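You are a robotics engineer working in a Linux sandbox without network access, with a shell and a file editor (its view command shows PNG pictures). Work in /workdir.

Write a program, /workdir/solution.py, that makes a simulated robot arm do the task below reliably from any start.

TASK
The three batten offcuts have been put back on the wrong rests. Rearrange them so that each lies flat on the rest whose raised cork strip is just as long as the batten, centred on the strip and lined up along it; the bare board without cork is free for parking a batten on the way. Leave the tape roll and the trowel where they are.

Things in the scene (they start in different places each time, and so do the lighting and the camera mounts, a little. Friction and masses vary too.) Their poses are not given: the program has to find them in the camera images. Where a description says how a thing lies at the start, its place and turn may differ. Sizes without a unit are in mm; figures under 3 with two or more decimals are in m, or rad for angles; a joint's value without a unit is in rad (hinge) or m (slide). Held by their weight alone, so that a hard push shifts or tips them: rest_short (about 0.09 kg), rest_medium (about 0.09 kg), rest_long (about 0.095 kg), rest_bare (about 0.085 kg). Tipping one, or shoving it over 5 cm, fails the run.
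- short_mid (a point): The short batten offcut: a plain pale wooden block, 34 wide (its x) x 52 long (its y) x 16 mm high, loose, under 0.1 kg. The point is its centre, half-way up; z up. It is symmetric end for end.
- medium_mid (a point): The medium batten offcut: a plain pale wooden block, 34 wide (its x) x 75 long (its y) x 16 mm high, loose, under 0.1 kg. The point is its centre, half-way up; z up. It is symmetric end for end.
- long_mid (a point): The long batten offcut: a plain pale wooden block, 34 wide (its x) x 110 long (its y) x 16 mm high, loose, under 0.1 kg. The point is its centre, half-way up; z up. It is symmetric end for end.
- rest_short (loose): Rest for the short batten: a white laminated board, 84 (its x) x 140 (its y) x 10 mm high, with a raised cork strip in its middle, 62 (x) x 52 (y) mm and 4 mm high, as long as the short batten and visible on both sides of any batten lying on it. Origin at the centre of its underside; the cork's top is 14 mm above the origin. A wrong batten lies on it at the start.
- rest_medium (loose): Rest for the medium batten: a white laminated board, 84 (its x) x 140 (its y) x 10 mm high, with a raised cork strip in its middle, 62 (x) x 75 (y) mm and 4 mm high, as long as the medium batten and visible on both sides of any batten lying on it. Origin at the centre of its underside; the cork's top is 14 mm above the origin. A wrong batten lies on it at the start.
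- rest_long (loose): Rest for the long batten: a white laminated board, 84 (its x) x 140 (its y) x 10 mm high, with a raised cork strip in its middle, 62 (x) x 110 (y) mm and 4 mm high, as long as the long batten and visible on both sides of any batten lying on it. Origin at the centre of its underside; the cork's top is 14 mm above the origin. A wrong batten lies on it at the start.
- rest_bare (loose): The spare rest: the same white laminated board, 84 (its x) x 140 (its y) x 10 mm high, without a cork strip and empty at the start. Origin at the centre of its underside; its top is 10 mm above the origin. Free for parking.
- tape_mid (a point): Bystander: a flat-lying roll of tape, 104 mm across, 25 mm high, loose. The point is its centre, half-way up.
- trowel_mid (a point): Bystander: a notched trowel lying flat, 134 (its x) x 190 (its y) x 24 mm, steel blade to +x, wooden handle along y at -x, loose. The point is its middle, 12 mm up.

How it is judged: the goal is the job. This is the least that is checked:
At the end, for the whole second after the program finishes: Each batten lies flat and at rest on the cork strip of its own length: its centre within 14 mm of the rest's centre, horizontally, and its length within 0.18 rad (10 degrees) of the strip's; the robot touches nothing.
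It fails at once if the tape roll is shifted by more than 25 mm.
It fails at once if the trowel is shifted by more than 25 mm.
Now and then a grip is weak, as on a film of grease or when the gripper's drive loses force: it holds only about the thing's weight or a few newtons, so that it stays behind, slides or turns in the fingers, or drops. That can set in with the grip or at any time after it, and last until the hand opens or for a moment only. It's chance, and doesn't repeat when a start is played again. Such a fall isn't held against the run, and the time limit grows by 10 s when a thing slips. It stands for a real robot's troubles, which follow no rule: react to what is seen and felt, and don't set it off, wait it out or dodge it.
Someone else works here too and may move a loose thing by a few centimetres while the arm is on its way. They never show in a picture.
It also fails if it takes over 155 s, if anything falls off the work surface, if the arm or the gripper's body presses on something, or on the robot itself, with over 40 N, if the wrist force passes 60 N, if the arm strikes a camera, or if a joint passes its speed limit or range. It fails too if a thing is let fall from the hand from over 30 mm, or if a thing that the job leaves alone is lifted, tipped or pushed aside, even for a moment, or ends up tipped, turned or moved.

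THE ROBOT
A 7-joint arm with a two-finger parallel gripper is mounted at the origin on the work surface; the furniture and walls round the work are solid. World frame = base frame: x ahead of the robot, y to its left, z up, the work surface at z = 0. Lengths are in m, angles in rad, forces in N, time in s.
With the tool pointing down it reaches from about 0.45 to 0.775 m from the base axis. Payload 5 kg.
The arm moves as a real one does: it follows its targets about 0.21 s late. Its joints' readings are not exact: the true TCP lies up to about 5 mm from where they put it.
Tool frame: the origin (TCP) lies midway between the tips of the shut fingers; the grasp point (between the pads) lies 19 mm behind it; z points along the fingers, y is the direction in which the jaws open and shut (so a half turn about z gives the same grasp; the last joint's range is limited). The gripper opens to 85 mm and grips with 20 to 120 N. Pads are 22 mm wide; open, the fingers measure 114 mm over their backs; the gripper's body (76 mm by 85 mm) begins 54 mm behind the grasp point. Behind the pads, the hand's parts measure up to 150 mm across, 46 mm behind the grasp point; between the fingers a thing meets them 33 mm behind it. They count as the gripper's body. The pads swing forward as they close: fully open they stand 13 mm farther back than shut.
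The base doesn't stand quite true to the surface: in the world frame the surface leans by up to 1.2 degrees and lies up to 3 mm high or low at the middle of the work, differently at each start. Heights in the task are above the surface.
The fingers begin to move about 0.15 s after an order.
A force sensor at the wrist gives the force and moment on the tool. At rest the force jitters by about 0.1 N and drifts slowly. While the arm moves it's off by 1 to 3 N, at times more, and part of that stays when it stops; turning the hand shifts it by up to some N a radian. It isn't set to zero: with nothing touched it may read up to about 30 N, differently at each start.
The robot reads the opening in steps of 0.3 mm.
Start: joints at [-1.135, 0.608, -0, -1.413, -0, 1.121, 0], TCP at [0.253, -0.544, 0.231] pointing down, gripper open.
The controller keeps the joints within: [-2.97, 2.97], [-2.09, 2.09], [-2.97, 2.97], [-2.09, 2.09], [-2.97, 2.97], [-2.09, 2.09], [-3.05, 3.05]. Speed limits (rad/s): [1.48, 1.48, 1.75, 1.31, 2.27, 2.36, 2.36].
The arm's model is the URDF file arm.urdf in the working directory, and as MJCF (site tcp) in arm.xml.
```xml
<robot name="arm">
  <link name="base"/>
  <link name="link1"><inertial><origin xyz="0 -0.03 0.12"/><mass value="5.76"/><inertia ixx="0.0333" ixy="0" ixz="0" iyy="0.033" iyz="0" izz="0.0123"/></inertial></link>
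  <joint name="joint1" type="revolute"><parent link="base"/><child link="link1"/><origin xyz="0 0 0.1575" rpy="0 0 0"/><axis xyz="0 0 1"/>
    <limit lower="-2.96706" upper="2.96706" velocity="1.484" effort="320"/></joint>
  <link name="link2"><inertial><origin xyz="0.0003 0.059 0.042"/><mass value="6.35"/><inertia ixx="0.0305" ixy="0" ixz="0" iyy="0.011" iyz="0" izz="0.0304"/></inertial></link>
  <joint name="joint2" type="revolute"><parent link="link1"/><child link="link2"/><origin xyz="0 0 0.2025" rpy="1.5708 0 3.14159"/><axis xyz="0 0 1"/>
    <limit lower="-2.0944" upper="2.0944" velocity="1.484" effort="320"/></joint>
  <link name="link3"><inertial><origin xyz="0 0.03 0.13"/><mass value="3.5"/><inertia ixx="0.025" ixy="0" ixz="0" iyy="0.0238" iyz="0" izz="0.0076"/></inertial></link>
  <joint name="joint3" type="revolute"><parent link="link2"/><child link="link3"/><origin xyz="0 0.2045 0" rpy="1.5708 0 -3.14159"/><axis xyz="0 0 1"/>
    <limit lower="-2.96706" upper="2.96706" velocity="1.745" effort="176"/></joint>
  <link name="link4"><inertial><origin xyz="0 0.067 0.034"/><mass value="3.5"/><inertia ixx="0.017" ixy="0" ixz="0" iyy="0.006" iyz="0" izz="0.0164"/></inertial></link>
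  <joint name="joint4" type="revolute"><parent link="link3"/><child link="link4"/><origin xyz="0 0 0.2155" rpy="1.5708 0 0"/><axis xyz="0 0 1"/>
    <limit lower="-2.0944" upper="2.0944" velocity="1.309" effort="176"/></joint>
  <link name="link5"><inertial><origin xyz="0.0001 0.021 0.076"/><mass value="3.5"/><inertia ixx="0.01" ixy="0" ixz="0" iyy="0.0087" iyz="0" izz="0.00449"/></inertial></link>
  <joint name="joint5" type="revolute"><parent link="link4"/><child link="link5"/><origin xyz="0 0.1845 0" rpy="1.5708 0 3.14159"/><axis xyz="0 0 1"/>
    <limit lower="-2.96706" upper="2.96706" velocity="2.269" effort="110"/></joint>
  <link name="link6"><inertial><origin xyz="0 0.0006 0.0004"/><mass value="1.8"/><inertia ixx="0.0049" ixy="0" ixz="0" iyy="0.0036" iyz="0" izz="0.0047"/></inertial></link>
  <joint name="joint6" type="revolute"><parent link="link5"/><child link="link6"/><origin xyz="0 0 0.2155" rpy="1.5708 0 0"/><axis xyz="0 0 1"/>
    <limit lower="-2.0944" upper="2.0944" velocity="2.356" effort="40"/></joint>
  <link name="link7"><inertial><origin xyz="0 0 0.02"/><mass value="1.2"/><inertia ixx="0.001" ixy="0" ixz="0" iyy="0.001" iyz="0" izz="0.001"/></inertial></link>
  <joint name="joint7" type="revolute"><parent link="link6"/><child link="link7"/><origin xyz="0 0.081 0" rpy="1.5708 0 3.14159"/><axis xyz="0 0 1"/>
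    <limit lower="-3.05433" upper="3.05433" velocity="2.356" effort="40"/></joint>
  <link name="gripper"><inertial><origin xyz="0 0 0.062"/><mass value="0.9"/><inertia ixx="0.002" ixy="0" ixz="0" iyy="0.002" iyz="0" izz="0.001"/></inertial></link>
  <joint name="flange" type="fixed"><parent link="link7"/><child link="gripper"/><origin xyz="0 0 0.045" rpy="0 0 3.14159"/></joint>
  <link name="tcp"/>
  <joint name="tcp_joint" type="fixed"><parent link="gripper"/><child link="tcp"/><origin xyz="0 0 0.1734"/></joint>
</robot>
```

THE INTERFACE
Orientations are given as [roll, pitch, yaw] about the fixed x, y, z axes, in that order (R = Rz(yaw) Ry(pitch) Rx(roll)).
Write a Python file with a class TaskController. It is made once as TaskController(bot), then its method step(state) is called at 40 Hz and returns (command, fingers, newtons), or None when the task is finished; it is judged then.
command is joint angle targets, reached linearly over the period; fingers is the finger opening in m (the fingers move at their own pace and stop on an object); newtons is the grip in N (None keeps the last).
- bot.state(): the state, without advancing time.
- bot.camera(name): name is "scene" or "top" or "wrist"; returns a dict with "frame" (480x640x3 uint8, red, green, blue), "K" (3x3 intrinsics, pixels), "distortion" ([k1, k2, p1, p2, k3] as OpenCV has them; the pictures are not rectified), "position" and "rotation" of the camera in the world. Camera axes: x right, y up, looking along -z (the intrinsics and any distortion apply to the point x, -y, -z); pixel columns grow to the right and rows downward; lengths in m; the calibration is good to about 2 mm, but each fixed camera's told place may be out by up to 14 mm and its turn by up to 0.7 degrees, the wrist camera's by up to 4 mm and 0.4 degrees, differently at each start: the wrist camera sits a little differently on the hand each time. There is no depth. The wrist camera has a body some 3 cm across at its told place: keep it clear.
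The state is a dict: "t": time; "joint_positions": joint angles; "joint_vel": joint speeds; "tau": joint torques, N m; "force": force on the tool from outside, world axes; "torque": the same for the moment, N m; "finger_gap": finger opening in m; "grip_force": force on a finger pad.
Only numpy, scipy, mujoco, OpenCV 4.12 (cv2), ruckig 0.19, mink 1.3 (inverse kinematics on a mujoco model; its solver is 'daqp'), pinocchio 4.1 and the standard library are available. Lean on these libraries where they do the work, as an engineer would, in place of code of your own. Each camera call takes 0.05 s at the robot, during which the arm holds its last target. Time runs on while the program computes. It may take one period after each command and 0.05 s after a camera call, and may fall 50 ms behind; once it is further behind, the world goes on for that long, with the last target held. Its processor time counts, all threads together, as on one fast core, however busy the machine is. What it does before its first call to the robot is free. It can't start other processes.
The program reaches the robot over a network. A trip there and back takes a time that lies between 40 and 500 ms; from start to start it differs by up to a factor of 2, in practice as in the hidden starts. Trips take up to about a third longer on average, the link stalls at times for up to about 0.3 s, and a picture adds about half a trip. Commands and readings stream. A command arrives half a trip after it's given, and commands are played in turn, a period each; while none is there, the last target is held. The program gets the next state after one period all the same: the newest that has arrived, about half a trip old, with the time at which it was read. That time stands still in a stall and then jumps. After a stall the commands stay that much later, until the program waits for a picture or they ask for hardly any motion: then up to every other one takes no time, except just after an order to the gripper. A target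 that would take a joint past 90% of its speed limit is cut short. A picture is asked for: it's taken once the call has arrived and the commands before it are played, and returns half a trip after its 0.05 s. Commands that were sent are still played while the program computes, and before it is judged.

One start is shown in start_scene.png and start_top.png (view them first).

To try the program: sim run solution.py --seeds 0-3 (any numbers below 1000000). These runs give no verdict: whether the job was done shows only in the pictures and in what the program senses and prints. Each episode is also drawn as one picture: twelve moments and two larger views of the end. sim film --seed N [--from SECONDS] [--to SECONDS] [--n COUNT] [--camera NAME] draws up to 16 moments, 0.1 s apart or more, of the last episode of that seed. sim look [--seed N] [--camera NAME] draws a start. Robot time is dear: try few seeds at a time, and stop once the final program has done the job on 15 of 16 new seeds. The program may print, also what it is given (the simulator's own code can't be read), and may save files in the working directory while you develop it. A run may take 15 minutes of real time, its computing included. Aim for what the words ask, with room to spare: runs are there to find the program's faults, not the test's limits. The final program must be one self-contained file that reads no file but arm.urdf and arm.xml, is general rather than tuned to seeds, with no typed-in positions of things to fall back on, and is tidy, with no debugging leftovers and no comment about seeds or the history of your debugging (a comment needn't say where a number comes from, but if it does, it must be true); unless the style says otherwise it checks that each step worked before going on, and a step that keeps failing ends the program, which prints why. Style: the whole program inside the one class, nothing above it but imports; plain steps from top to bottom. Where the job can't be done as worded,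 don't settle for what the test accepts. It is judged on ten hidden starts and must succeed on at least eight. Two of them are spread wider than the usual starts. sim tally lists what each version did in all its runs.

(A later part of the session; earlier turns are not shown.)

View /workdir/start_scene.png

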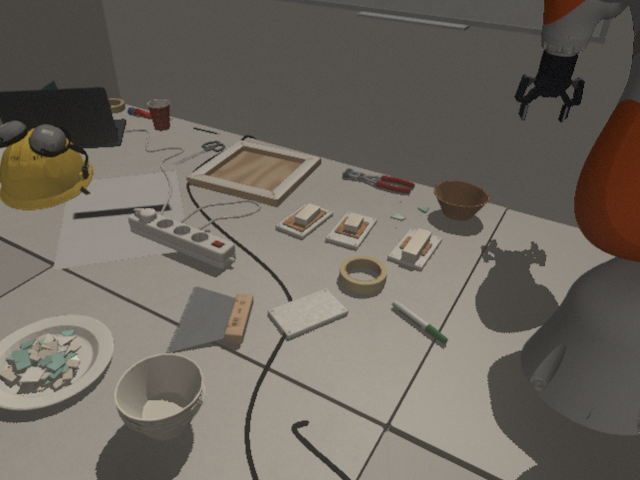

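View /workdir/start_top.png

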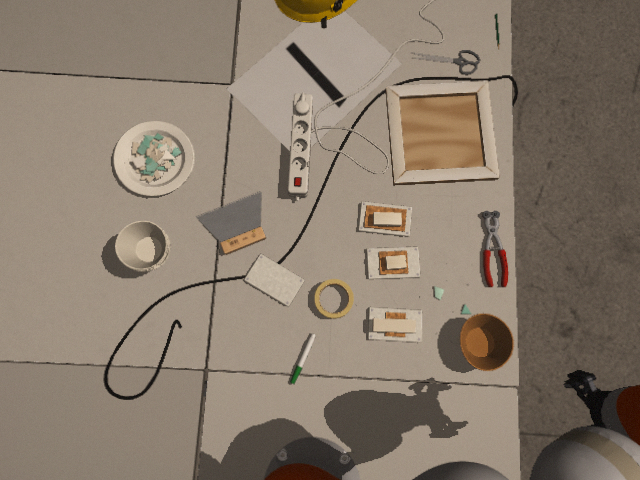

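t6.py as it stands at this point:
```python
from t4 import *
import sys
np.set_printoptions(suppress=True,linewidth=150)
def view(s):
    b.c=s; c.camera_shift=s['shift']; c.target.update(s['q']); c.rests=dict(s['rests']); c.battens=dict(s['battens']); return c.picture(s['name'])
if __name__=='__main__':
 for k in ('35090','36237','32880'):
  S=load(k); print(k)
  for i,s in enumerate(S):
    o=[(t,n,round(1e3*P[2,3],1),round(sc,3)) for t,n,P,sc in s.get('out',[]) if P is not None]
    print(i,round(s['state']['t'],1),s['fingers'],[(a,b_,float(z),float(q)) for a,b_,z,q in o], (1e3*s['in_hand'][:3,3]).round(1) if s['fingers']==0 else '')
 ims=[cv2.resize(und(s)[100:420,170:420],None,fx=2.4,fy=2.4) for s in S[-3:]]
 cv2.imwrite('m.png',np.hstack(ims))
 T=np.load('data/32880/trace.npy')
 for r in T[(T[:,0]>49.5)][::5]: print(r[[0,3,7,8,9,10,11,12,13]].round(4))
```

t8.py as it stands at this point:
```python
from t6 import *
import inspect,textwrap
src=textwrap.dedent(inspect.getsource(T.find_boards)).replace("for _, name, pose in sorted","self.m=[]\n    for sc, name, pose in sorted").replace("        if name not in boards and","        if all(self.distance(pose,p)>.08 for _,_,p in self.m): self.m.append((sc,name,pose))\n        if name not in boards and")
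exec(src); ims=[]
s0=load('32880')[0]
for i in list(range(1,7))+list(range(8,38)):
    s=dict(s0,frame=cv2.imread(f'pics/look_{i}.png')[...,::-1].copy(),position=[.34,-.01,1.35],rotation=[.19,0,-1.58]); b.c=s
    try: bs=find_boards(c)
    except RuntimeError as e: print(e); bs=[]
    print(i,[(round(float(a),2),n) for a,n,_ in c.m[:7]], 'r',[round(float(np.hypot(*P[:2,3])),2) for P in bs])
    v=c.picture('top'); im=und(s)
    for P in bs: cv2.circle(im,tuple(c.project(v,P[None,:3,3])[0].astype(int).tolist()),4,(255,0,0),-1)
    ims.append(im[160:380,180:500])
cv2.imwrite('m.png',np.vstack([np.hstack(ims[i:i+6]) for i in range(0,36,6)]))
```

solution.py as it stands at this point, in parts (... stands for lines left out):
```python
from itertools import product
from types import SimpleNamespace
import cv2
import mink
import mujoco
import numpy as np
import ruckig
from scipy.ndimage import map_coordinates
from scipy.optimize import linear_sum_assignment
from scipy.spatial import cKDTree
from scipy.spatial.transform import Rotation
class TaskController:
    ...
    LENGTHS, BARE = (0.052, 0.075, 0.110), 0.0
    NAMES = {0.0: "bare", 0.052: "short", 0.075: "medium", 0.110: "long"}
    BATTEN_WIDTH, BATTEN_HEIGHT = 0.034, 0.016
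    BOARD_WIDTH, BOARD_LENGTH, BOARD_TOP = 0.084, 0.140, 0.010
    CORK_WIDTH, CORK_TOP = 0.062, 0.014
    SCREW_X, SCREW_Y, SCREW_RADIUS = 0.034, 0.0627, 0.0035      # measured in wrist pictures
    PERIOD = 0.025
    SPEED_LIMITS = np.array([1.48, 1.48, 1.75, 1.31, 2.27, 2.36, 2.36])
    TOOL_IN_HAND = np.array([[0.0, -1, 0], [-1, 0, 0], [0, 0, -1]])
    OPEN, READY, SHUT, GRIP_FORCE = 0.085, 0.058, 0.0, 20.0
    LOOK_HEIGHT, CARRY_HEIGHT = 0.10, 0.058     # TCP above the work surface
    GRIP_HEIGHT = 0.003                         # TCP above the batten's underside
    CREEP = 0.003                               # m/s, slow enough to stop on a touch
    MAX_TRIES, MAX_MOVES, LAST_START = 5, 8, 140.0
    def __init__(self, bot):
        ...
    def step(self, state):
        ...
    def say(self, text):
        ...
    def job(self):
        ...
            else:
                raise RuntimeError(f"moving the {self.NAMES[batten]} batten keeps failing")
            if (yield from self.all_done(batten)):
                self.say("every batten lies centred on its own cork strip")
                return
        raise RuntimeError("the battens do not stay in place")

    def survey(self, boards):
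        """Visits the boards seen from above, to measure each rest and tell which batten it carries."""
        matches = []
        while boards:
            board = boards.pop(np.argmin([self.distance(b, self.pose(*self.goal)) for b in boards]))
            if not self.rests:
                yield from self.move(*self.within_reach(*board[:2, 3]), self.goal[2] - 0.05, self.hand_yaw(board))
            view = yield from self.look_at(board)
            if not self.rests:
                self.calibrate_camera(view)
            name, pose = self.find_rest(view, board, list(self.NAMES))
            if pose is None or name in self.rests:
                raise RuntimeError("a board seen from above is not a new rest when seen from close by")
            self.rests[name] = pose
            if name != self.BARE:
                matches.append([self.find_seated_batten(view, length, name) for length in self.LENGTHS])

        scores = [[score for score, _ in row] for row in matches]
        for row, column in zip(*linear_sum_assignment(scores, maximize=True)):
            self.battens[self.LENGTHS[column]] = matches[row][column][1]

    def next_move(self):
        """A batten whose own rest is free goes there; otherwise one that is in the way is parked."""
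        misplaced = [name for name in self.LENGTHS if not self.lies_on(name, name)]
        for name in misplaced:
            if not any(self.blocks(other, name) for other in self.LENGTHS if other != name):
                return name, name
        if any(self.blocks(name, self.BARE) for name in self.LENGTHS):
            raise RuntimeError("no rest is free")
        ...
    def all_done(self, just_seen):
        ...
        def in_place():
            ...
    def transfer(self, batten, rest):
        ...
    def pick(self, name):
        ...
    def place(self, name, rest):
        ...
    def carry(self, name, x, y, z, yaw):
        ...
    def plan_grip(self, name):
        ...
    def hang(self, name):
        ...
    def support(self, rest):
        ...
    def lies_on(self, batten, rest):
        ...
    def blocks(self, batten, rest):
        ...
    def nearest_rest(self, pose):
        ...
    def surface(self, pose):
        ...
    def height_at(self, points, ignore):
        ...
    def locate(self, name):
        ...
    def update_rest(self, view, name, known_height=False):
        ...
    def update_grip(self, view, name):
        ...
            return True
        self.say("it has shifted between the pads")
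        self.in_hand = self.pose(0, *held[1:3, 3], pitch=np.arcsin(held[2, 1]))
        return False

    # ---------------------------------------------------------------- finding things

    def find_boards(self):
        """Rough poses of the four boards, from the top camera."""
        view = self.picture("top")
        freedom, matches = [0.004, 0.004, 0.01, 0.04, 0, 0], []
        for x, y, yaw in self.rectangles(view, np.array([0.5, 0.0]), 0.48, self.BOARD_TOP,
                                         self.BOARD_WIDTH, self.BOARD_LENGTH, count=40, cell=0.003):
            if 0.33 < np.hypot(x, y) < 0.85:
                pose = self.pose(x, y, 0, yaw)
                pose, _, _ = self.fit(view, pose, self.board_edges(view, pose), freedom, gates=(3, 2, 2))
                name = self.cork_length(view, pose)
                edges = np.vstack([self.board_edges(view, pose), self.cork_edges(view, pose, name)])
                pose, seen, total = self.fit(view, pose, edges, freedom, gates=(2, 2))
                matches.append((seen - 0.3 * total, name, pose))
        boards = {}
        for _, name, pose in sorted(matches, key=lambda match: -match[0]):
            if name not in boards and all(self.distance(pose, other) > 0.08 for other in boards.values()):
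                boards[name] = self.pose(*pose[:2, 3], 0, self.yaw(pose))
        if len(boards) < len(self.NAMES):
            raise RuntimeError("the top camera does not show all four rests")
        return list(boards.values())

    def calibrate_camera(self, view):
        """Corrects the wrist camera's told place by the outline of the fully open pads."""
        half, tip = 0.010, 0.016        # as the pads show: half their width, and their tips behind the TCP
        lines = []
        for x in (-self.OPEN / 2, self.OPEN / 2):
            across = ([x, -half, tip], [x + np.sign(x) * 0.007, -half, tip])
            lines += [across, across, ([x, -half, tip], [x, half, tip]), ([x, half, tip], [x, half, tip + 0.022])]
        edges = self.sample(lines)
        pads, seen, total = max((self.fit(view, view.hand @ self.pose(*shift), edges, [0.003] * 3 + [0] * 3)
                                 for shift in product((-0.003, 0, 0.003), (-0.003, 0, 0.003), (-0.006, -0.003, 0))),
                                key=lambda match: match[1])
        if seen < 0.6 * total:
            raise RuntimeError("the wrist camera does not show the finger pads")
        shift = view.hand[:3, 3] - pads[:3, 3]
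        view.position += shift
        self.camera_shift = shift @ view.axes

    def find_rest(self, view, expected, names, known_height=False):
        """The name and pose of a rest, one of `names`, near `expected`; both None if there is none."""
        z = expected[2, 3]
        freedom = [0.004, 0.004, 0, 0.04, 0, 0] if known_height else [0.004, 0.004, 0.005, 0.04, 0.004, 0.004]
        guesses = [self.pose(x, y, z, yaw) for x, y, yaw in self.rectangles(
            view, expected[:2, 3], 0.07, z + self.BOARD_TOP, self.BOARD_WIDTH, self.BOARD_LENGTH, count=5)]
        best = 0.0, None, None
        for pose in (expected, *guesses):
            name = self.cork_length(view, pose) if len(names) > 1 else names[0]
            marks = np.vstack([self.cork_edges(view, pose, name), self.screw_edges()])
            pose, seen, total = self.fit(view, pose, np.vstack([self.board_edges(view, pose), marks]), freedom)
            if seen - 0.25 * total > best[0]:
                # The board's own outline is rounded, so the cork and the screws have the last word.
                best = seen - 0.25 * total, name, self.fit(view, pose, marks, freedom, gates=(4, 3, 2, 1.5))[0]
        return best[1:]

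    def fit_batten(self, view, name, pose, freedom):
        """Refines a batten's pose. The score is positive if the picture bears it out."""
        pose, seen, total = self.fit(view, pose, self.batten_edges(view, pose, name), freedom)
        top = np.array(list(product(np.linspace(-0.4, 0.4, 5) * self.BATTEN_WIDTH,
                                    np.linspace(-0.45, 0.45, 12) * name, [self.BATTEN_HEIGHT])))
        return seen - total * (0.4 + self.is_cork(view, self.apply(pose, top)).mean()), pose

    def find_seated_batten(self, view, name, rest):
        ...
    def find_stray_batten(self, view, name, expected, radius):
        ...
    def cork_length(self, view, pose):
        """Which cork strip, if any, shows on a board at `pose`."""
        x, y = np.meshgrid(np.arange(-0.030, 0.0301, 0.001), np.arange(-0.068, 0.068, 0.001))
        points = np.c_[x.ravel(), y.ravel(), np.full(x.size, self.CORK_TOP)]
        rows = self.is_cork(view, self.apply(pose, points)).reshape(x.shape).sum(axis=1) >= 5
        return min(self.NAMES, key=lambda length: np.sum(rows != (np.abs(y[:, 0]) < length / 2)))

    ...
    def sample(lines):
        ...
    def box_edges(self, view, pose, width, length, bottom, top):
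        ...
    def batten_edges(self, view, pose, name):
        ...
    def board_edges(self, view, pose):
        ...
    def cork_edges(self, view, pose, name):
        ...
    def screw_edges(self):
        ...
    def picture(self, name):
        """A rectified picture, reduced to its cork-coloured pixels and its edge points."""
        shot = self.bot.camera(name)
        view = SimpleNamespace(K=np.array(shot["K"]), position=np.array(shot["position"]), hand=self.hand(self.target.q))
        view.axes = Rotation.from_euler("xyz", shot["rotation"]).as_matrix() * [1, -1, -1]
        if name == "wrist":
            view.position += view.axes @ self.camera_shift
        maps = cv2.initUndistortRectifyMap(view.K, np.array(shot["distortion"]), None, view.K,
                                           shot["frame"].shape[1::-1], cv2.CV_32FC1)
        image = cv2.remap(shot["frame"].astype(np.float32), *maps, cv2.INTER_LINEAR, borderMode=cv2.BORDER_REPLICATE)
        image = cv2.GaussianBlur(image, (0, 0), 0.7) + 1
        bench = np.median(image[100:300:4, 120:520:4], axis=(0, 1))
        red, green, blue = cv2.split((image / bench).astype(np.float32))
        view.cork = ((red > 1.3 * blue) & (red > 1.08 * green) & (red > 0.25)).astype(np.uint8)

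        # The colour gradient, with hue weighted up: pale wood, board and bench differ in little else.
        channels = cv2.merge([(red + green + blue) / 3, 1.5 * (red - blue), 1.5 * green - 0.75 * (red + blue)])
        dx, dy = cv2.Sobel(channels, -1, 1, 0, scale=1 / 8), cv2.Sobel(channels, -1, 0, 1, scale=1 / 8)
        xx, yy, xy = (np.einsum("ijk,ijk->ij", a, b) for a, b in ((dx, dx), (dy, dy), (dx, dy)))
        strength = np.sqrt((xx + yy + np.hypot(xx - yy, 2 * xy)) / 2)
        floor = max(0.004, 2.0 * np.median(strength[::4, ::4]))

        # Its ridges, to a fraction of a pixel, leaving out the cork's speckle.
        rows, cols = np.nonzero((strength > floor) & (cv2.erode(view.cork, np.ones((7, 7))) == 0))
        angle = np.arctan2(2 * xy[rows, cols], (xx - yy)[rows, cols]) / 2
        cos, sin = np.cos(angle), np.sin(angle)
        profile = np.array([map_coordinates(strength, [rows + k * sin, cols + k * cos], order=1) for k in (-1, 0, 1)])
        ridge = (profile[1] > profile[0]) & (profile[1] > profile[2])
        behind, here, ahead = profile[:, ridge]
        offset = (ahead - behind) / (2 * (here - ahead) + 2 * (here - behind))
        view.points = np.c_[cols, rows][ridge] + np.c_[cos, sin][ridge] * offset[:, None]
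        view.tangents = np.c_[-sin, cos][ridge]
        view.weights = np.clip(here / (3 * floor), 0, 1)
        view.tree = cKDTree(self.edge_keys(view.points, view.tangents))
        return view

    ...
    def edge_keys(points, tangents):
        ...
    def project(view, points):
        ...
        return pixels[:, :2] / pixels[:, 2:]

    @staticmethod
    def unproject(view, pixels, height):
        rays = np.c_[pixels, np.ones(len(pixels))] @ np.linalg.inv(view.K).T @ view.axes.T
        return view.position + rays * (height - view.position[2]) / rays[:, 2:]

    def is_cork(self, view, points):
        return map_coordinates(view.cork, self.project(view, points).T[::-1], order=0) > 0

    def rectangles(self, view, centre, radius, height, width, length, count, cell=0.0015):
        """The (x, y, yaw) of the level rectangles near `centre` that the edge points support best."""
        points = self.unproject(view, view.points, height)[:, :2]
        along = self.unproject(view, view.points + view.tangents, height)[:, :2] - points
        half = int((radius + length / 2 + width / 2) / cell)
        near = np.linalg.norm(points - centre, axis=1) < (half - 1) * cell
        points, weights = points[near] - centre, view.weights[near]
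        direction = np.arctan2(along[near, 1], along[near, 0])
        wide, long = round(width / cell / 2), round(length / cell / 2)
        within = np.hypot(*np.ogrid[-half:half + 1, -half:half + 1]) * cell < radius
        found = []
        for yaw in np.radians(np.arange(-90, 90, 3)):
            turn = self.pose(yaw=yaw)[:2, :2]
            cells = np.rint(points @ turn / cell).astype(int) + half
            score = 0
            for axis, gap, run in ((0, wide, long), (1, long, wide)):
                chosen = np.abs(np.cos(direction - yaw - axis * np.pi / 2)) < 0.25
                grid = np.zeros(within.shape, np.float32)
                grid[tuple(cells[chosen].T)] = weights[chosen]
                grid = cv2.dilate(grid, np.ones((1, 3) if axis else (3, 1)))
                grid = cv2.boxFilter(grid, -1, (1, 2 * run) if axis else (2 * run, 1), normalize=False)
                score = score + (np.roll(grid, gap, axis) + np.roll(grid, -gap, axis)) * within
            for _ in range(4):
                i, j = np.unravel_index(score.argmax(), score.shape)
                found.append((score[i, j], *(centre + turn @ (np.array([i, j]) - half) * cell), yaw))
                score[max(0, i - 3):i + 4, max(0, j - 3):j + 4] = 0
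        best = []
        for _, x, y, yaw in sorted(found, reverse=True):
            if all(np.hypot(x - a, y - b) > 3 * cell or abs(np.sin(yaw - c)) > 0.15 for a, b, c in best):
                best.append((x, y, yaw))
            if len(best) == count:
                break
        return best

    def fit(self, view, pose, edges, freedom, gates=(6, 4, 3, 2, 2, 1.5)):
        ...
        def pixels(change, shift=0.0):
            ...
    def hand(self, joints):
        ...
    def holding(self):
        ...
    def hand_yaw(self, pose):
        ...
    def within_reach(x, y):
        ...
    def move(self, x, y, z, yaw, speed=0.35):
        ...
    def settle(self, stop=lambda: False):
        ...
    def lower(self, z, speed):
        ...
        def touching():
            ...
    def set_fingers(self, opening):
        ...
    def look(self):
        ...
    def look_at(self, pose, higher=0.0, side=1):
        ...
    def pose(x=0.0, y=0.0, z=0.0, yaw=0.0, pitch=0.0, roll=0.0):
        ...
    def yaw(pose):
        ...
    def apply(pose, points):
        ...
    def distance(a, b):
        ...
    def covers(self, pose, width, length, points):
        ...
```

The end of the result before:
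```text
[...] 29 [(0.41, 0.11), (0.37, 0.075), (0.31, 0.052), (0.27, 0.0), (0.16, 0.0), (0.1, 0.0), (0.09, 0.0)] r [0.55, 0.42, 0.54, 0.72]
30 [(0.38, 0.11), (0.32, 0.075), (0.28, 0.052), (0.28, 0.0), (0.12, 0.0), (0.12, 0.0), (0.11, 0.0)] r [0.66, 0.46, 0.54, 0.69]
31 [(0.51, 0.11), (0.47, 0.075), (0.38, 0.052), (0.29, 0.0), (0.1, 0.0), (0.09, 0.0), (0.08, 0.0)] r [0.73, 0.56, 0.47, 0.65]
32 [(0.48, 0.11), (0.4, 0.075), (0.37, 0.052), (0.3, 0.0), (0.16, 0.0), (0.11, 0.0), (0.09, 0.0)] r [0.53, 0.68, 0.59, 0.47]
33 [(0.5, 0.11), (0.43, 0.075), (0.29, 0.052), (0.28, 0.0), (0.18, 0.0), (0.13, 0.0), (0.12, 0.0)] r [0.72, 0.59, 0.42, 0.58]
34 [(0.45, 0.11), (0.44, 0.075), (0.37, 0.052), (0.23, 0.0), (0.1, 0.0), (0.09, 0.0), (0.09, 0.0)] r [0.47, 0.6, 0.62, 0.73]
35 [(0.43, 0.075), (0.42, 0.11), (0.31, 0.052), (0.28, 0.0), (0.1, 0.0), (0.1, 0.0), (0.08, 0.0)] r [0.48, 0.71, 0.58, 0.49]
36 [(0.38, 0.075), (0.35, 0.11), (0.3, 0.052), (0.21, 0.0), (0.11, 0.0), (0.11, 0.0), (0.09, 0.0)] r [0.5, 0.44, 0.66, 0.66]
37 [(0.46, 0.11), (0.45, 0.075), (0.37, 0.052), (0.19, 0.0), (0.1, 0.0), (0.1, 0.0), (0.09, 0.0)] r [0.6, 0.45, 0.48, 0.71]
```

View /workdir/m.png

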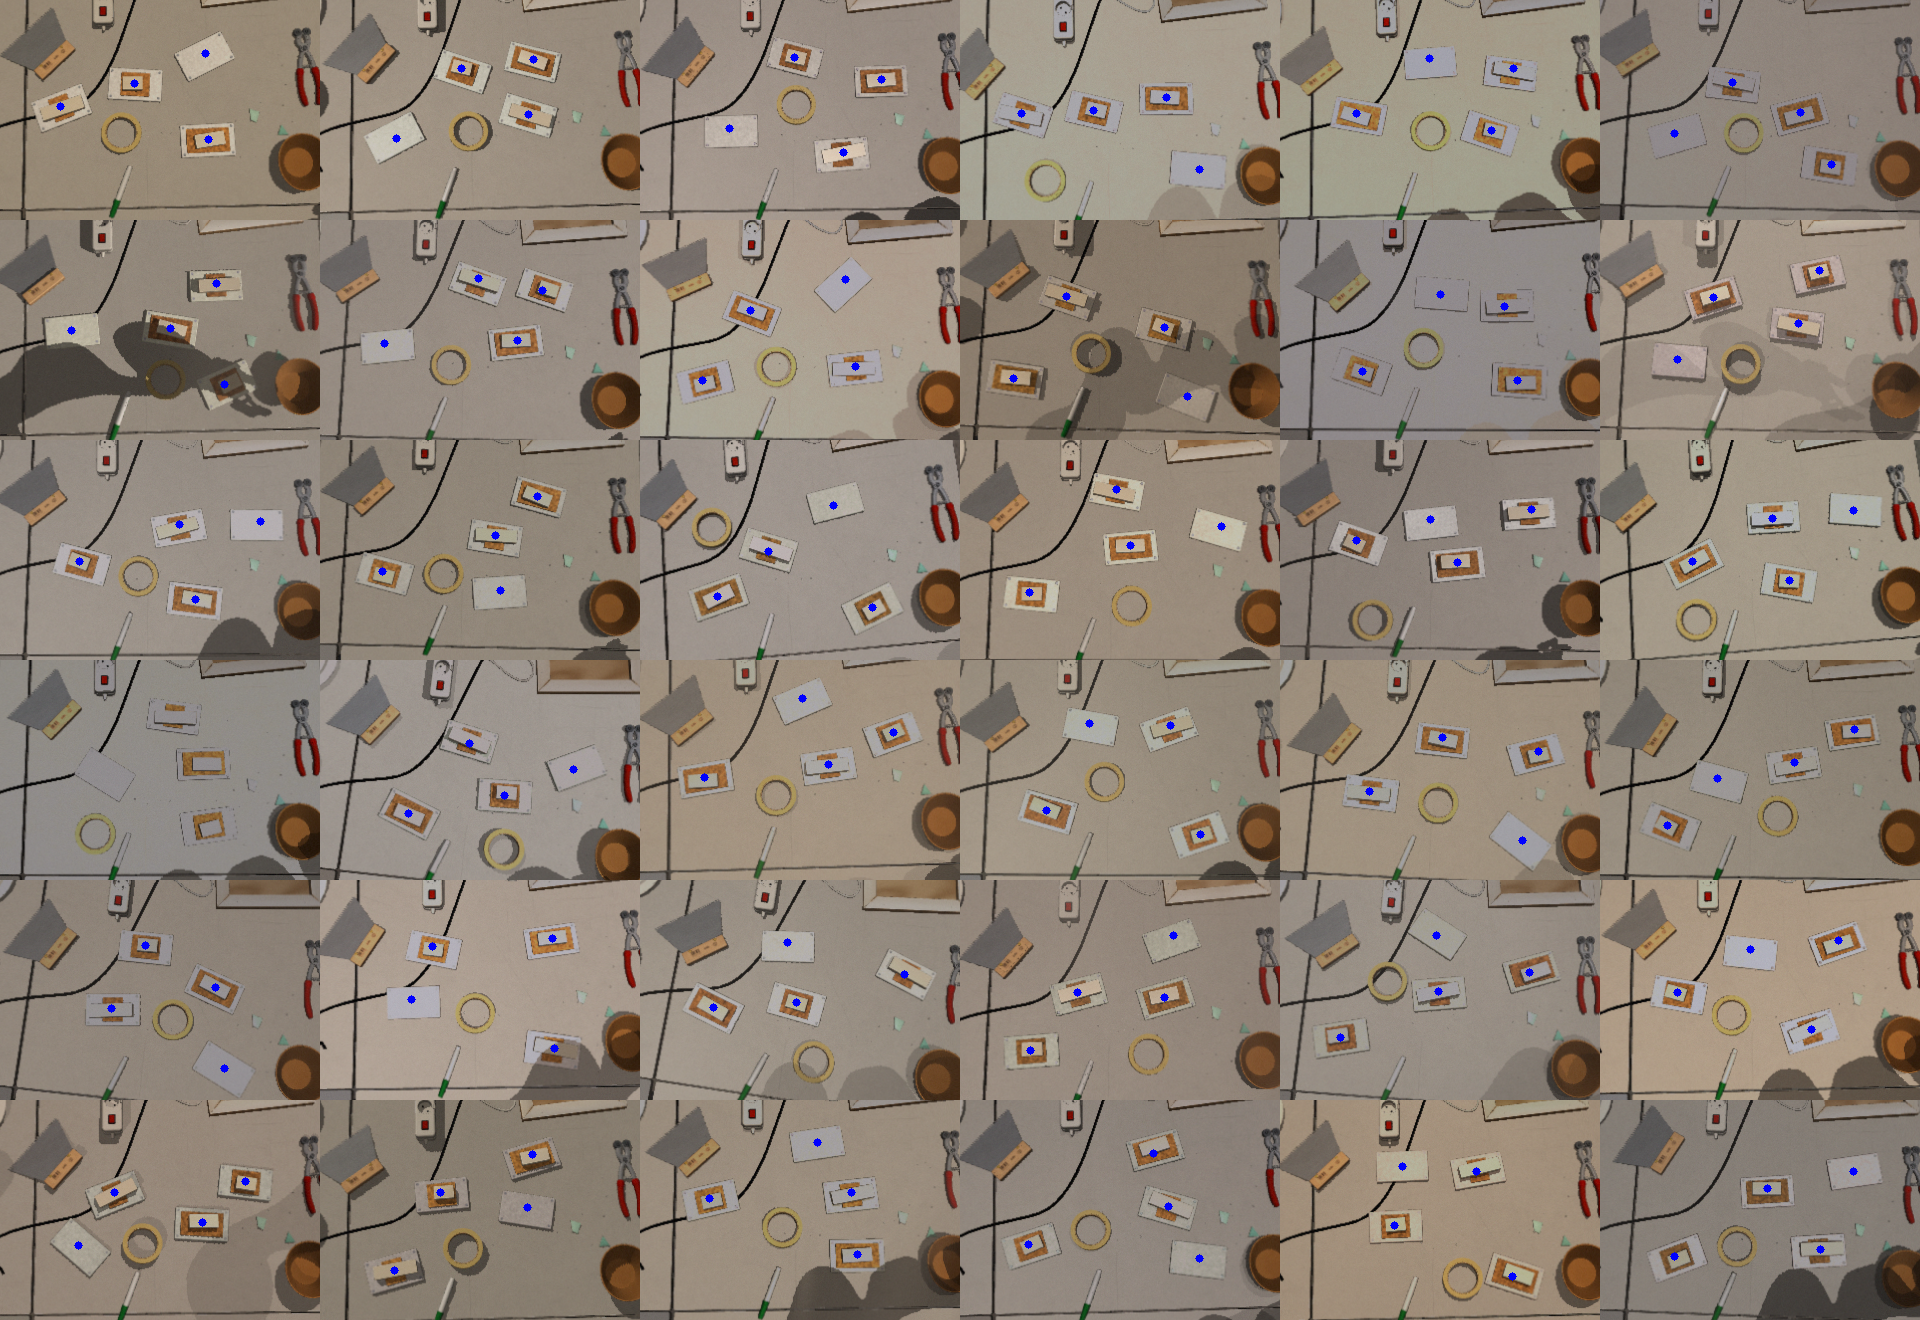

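```bash
cd /workdir; cat > ed.py <<'E'
class Ed:
    def __init__(e): e.s=open('/workdir/solution.py').read()
    def rep(e,a,b):
        assert e.s.count(a)==1,a
        e.s=e.s.replace(a,b)
    def between(e,a,b,new):
        i=e.s.index(a); j=e.s.index(b,i); e.s=e.s[:i]+new+e.s[j:]
    def save(e): open('/workdir/solution.py','w').write(e.s)
E
python3 - <<'E'
from ed import Ed
e=Ed()
e.between('    def find_boards(','    def calibrate_camera(','''    def find_boards(self):
        """Rough poses of what look like boards to the top camera, the likeliest first."""
        view = self.picture("top")
        radius = np.linalg.norm(self.unproject(view, view.points, self.BOARD_TOP)[:, :2], axis=1)
        view.weights *= (radius > 0.28) & (radius < 0.88)
        freedom, matches = [0.004, 0.004, 0.01, 0.04, 0, 0], []
        for x, y, yaw in self.rectangles(view, np.array([0.5, 0.0]), 0.48, self.BOARD_TOP,
                                         self.BOARD_WIDTH, self.BOARD_LENGTH, count=70, cell=0.003):
            pose = self.pose(x, y, 0, yaw)
            pose, _, _ = self.fit(view, pose, self.board_edges(view, pose), freedom, gates=(3, 2, 2))
            outline = self.board_edges(view, pose)
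            edges = np.vstack([outline, self.cork_edges(view, pose, self.cork_length(view, pose))])
            pose, seen, total = self.fit(view, pose, edges, freedom, gates=(2, 2))
            inside, outside = (self.read(view, view.blue, self.apply(pose, outline[:, :3] * scale))
                               for scale in ([0.86, 0.9, 1], [1.3, 1.2, 1]))
            whiter = np.mean(inside > 1.02 * outside)
            matches.append((seen - 0.3 * total + 0.4 * whiter, self.pose(*pose[:2, 3], 0, self.yaw(pose))))
        boards = []
        for _, pose in sorted(matches, key=lambda match: -match[0]):
            if 0.35 < np.hypot(*pose[:2, 3]) < 0.82 and all(self.distance(pose, other) > 0.085 for other in boards):
                boards.append(pose)
        return boards[:7]

''')
e.between('    def is_cork(','    def rectangles(','''    def read(self, view, image, points):
        return map_coordinates(image, self.project(view, points).T[::-1], order=0)

''')
e.rep("self.is_cork(view, self.apply(pose, top))","self.read(view, view.cork, self.apply(pose, top))")
e.rep("self.is_cork(view, self.apply(pose, points))","self.read(view, view.cork, self.apply(pose, points))")
e.rep("        view.cork = (","        view.blue = blue\n        view.cork = (")
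e.rep("reduced to its cork-coloured pixels and its edge points","reduced to its blue channel, its cork-coloured pixels and its edge points")
e.rep("            for _ in range(4):\n                i, j","            for _ in range(max(4, count // 5)):\n                i, j")
e.between('    def survey(','        scores = [[','''    def survey(self, boards):
        """Visits the boards seen from above, to measure each rest and tell which batten it carries."""
        likely, spare, matches = boards[:4], boards[4:], []
        if not likely:
            raise RuntimeError("the top camera shows no rest")
        likely.sort(key=lambda board: board[1, 3])
        yield from self.move(*self.within_reach(*likely[0][:2, 3]), self.goal[2] - 0.05, self.hand_yaw(likely[0]))
        for board in likely + spare + likely:
            if len(self.rests) == len(self.NAMES):
                break
            if any(self.distance(board, rest) < 0.05 for rest in self.rests.values()):
                continue
            view = yield from self.look_at(board)
            if not self.rests:
                self.calibrate_camera(view)
            name, pose = self.find_rest(view, board, list(self.NAMES), least_seen=0.45)
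            if pose is not None and name not in self.rests:
                self.rests[name] = pose
                if name != self.BARE:
                    matches.append([self.find_seated_batten(view, length, name) for length in self.LENGTHS])
        if len(self.rests) < len(self.NAMES):
            raise RuntimeError("cannot find all four rests")

''')
e.rep("self.camera_shift = shift @ view.axes","self.camera_shift = self.camera_shift + shift @ view.axes")
e.rep("names, known_height=False):\n        \"\"\"The name","names, known_height=False, least_seen=0.25):\n        \"\"\"The name")
e.s=e.s.replace("seen - 0.25 * total","seen - least_seen * total")
e.save()
E
cat > t8.py <<'E'
from t6 import *
import inspect,textwrap
src=textwrap.dedent(inspect.getsource(T.find_boards)).replace("for _, pose in sorted","self.m=[]\n    for sc, pose in sorted").replace("boards.append(pose)","boards.append(pose); self.m.append((round(float(sc),2),self.cork_length(view,pose)))")
exec(src); ims=[]
s0=load('32880')[0]
for i in list(range(1,7))+list(range(8,38)):
    s=dict(s0,frame=cv2.imread(f'pics/look_{i}.png')[...,::-1].copy(),position=[.34,-.01,1.35],rotation=[.19,0,-1.58]); b.c=s
    t=time.time(); bs=find_boards(c); print(i,c.m[:6],round(time.time()-t,2))
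E
python3 t8.py
cat solution.py devtail.py > dev.py; sim run dev.py --seeds 31-34
```

```text
1 [(0.9, 0.11), (0.84, 0.075), (0.77, 0.052), (0.69, 0.0), (0.31, 0.0), (0.23, 0.11)] 0.5
2 [(0.89, 0.11), (0.85, 0.075), (0.67, 0.052), (0.61, 0.0), (0.32, 0.0), (0.22, 0.0)] 0.45
3 [(0.82, 0.11), (0.75, 0.052), (0.74, 0.075), (0.65, 0.0), (0.33, 0.0), (0.24, 0.0)] 0.46
4 [(0.89, 0.11), (0.86, 0.075), (0.77, 0.052), (0.7, 0.0), (0.33, 0.0), (0.31, 0.0)] 0.45
5 [(0.91, 0.11), (0.85, 0.075), (0.75, 0.052), (0.64, 0.0), (0.35, 0.0), (0.24, 0.052)] 0.47
6 [(0.91, 0.11), (0.87, 0.075), (0.72, 0.052), (0.69, 0.0), (0.33, 0.0), (0.3, 0.0)] 0.45
8 [(0.89, 0.11), (0.71, 0.052), (0.64, 0.0), (0.57, 0.075), (0.31, 0.0), (0.3, 0.0)] 0.46
9 [(0.88, 0.11), (0.77, 0.075), (0.75, 0.052), (0.68, 0.0), (0.33, 0.0), (0.31, 0.0)] 0.46
10 [(0.9, 0.11), (0.87, 0.075), (0.72, 0.052), (0.7, 0.0), (0.35, 0.0), (0.29, 0.052)] 0.45
11 [(0.8, 0.11), (0.74, 0.075), (0.65, 0.052), (0.61, 0.0), (0.33, 0.0), (0.31, 0.0)] 0.46
12 [(0.49, 0.052), (0.45, 0.11), (0.41, 0.0), (0.39, 0.075), (0.35, 0.0), (0.26, 0.0)] 0.45
13 [(0.78, 0.075), (0.77, 0.11), (0.69, 0.0), (0.66, 0.052), (0.34, 0.0), (0.28, 0.0)] 0.55
14 [(0.91, 0.11), (0.86, 0.075), (0.77, 0.052), (0.68, 0.0), (0.32, 0.0), (0.27, 0.0)] 0.47
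15 [(0.83, 0.075), (0.8, 0.11), (0.72, 0.052), (0.69, 0.0), (0.35, 0.0), (0.32, 0.0)] 0.46
16 [(0.83, 0.11), (0.82, 0.075), (0.61, 0.052), (0.55, 0.0), (0.32, 0.0), (0.27, 0.052)] 0.46
17 [(0.9, 0.11), (0.87, 0.075), (0.7, 0.052), (0.69, 0.0), (0.34, 0.0), (0.3, 0.0)] 0.44
18 [(0.88, 0.11), (0.86, 0.075), (0.72, 0.075), (0.68, 0.0), (0.32, 0.0), (0.22, 0.052)] 0.45
19 [(0.87, 0.11), (0.83, 0.075), (0.66, 0.052), (0.57, 0.0), (0.33, 0.0), (0.23, 0.052)] 0.46
20 [(0.66, 0.11), (0.63, 0.0), (0.63, 0.052), (0.36, 0.0), (0.32, 0.0), (0.3, 0.052)] 0.44
21 [(0.7, 0.11), (0.67, 0.075), (0.55, 0.052), (0.52, 0.0), (0.34, 0.0), (0.26, 0.0)] 0.45
22 [(0.89, 0.11), (0.85, 0.075), (0.73, 0.052), (0.69, 0.0), (0.36, 0.0), (0.29, 0.0)] 0.45
23 [(0.89, 0.11), (0.87, 0.075), (0.76, 0.052), (0.69, 0.0), (0.33, 0.0), (0.22, 0.052)] 0.44
24 [(0.89, 0.11), (0.86, 0.075), (0.78, 0.052), (0.69, 0.0), (0.34, 0.0), (0.2, 0.0)] 0.46
25 [(0.85, 0.075), (0.84, 0.11), (0.74, 0.052), (0.67, 0.0), (0.37, 0.0), (0.29, 0.0)] 0.45
26 [(0.89, 0.11), (0.83, 0.075), (0.76, 0.052), (0.69, 0.0), (0.35, 0.0), (0.33, 0.0)] 0.45
27 [(0.89, 0.11), (0.87, 0.075), (0.74, 0.052), (0.7, 0.0), (0.33, 0.0), (0.25, 0.0)] 0.44
28 [(0.85, 0.075), (0.84, 0.11), (0.72, 0.052), (0.67, 0.0), (0.35, 0.0), (0.27, 0.0)] 0.45
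29 [(0.8, 0.11), (0.78, 0.075), (0.71, 0.052), (0.67, 0.0), (0.34, 0.0), (0.27, 0.0)] 0.45
30 [(0.73, 0.075), (0.66, 0.052), (0.64, 0.11), (0.54, 0.0), (0.33, 0.0), (0.33, 0.0)] 0.44
31 [(0.91, 0.11), (0.87, 0.075), (0.78, 0.052), (0.69, 0.0), (0.33, 0.0), (0.3, 0.0)] 0.46
32 [(0.85, 0.11), (0.78, 0.075), (0.74, 0.052), (0.7, 0.0), (0.33, 0.0), (0.22, 0.0)] 0.45
33 [(0.82, 0.11), (0.82, 0.075), (0.68, 0.0), (0.61, 0.052), (0.34, 0.0), (0.33, 0.0)] 0.44
34 [(0.85, 0.11), (0.85, 0.075), (0.77, 0.052), (0.63, 0.0), (0.32, 0.0), (0.2, 0.0)] 0.47
35 [(0.83, 0.075), (0.73, 0.11), (0.7, 0.052), (0.68, 0.0), (0.35, 0.0), (0.26, 0.0)] 0.48
36 [(0.78, 0.075), (0.69, 0.11), (0.64, 0.052), (0.61, 0.0), (0.34, 0.0), (0.21, 0.052)] 0.47
37 [(0.86, 0.11), (0.85, 0.075), (0.77, 0.052), (0.59, 0.0), (0.33, 0.0), (0.27, 0.0)] 0.48
seed 31: ran (103.19 s, 3.97 s of it while the program computed)
  peaks (forces smoothed over 0.04 s; joint_speed as a share of its limit): {'wrist_N': 16.39, 'joint_speed': 0.6}
  printed:
    log 29227
     11.4 s  long batten to the bare rest
       grip 0.101 [-0.   0.2 -0.2] 0.019
       grip 0.109 [-0.   0.3  0.2] 0.022
     29.9 s  short batten to the short rest
       grip 0.099 [ 0.  -0.1  0.5] 0.017
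       grip 0.094 [-0.1 -0.7  1.4] 0.005
     48.5 s  medium batten to the medium rest
       grip 0.104 [-0.   0.2  0.3] 0.014
       grip 0.107 [-0.1 -0.6  1.4] -0.004
     67.3 s  long batten to the long rest
       stray 0.11 0.136
       grip 0.092 [-0.  -1.6  2.7] -0.055
       grip 0.1 [-0.  -1.7  4.3] -0.069
     88.0 s  it has shifted between the pads
    101.2 s  every batten lies centred on its own cork strip
    shift [-4.4  3.  -0.5]
      final short [-0.2 -0.2 14. ] deg -0.4
      final long [-0.6 -3.2 14. ] deg -0.6
      final medium [-0.5 -0.3 14. ] deg 0.2
seed 32: ran (26.98 s, 1.19 s of it while the program computed)
  peaks (forces smoothed over 0.04 s; joint_speed as a share of its limit): {'wrist_N': 2.77, 'joint_speed': 0.61}
  printed:
    log 32669
     25.1 s  giving up: cannot find all four rests
    shift [-1.2  1.   0.5]
seed 33: ran (85.03 s, 3.65 s of it while the program computed)
  peaks (forces smoothed over 0.04 s; joint_speed as a share of its limit): {'wrist_N': 6.15, 'joint_speed': 0.59}
  printed:
    log 36625
      9.9 s  short batten to the bare rest
       grip 0.098 [0.2 0.5 0.9] 0.013
       grip 0.094 [0.2 0.5 1. ] 0.013
     26.7 s  medium batten to the medium rest
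       grip 0.095 [0.1 0.1 1.4] 0.004
       grip 0.112 [ 0.  -0.   1.9] 0.001
     44.6 s  long batten to the long rest
       grip 0.087 [ 0.4 -0.5 -1.3] -0.004
       grip 0.096 [ 0.3 -1.   0.2] -0.022
     61.2 s  short batten to the short rest
       grip 0.096 [0.1 0.3 1. ] 0.011
       grip 0.091 [0.1 0.5 1.2] 0.008
     83.3 s  every batten lies centred on its own cork strip
    shift [-1.8  4.8 -0.7]
      final short [-0.3  0.3 14. ] deg -0.4
      final long [ 0.  -0.5 14. ] deg 0.1
      final medium [-0.1 -0.4 14. ] deg -0.3
seed 34: ran (91.75 s, 3.79 s of it while the program computed)
  peaks (forces smoothed over 0.04 s; joint_speed as a share of its limit): {'wrist_N': 4.5, 'joint_speed': 0.58}
  printed:
    log 34418
     11.0 s  long batten to the bare rest
       grip 0.1 [ 0.6  0.4 -1.2] 0.01
       grip 0.094 [ 0.6  0.5 -1.3] 0.011
     29.2 s  short batten to the short rest
       grip 0.099 [0.4 0.1 1.2] 0.013
       grip 0.098 [0.3 0.1 1.5] 0.011
     47.3 s  medium batten to the medium rest
       grip 0.098 [ 0.3 -0.2  1.3] 0.011
       grip 0.107 [ 0.3 -0.3  1.4] 0.011
     66.8 s  long batten to the long rest
       grip 0.092 [ 0.5  0.1 -1.2] 0.015
       grip 0.107 [ 0.4 -0.2 -0.3] 0.004
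     89.9 s  every batten lies centred on its own cork strip
    shift [-0.1 -1.5 -1.7]
      final short [-0.  -0.1 14. ] deg -0.4
      final long [-0.2  0.6 14. ] deg -0.3
      final medium [-0.1 -0.5 14. ] deg -0.3
seed 31 drawn, picture: /workdir/pics/film_16_31.png
seed 32 drawn, picture: /workdir/pics/film_16_32.png
seed 33 drawn, picture: /workdir/pics/film_16_33.png
seed 34 drawn, picture: /workdir/pics/film_16_34.png
4 run
```

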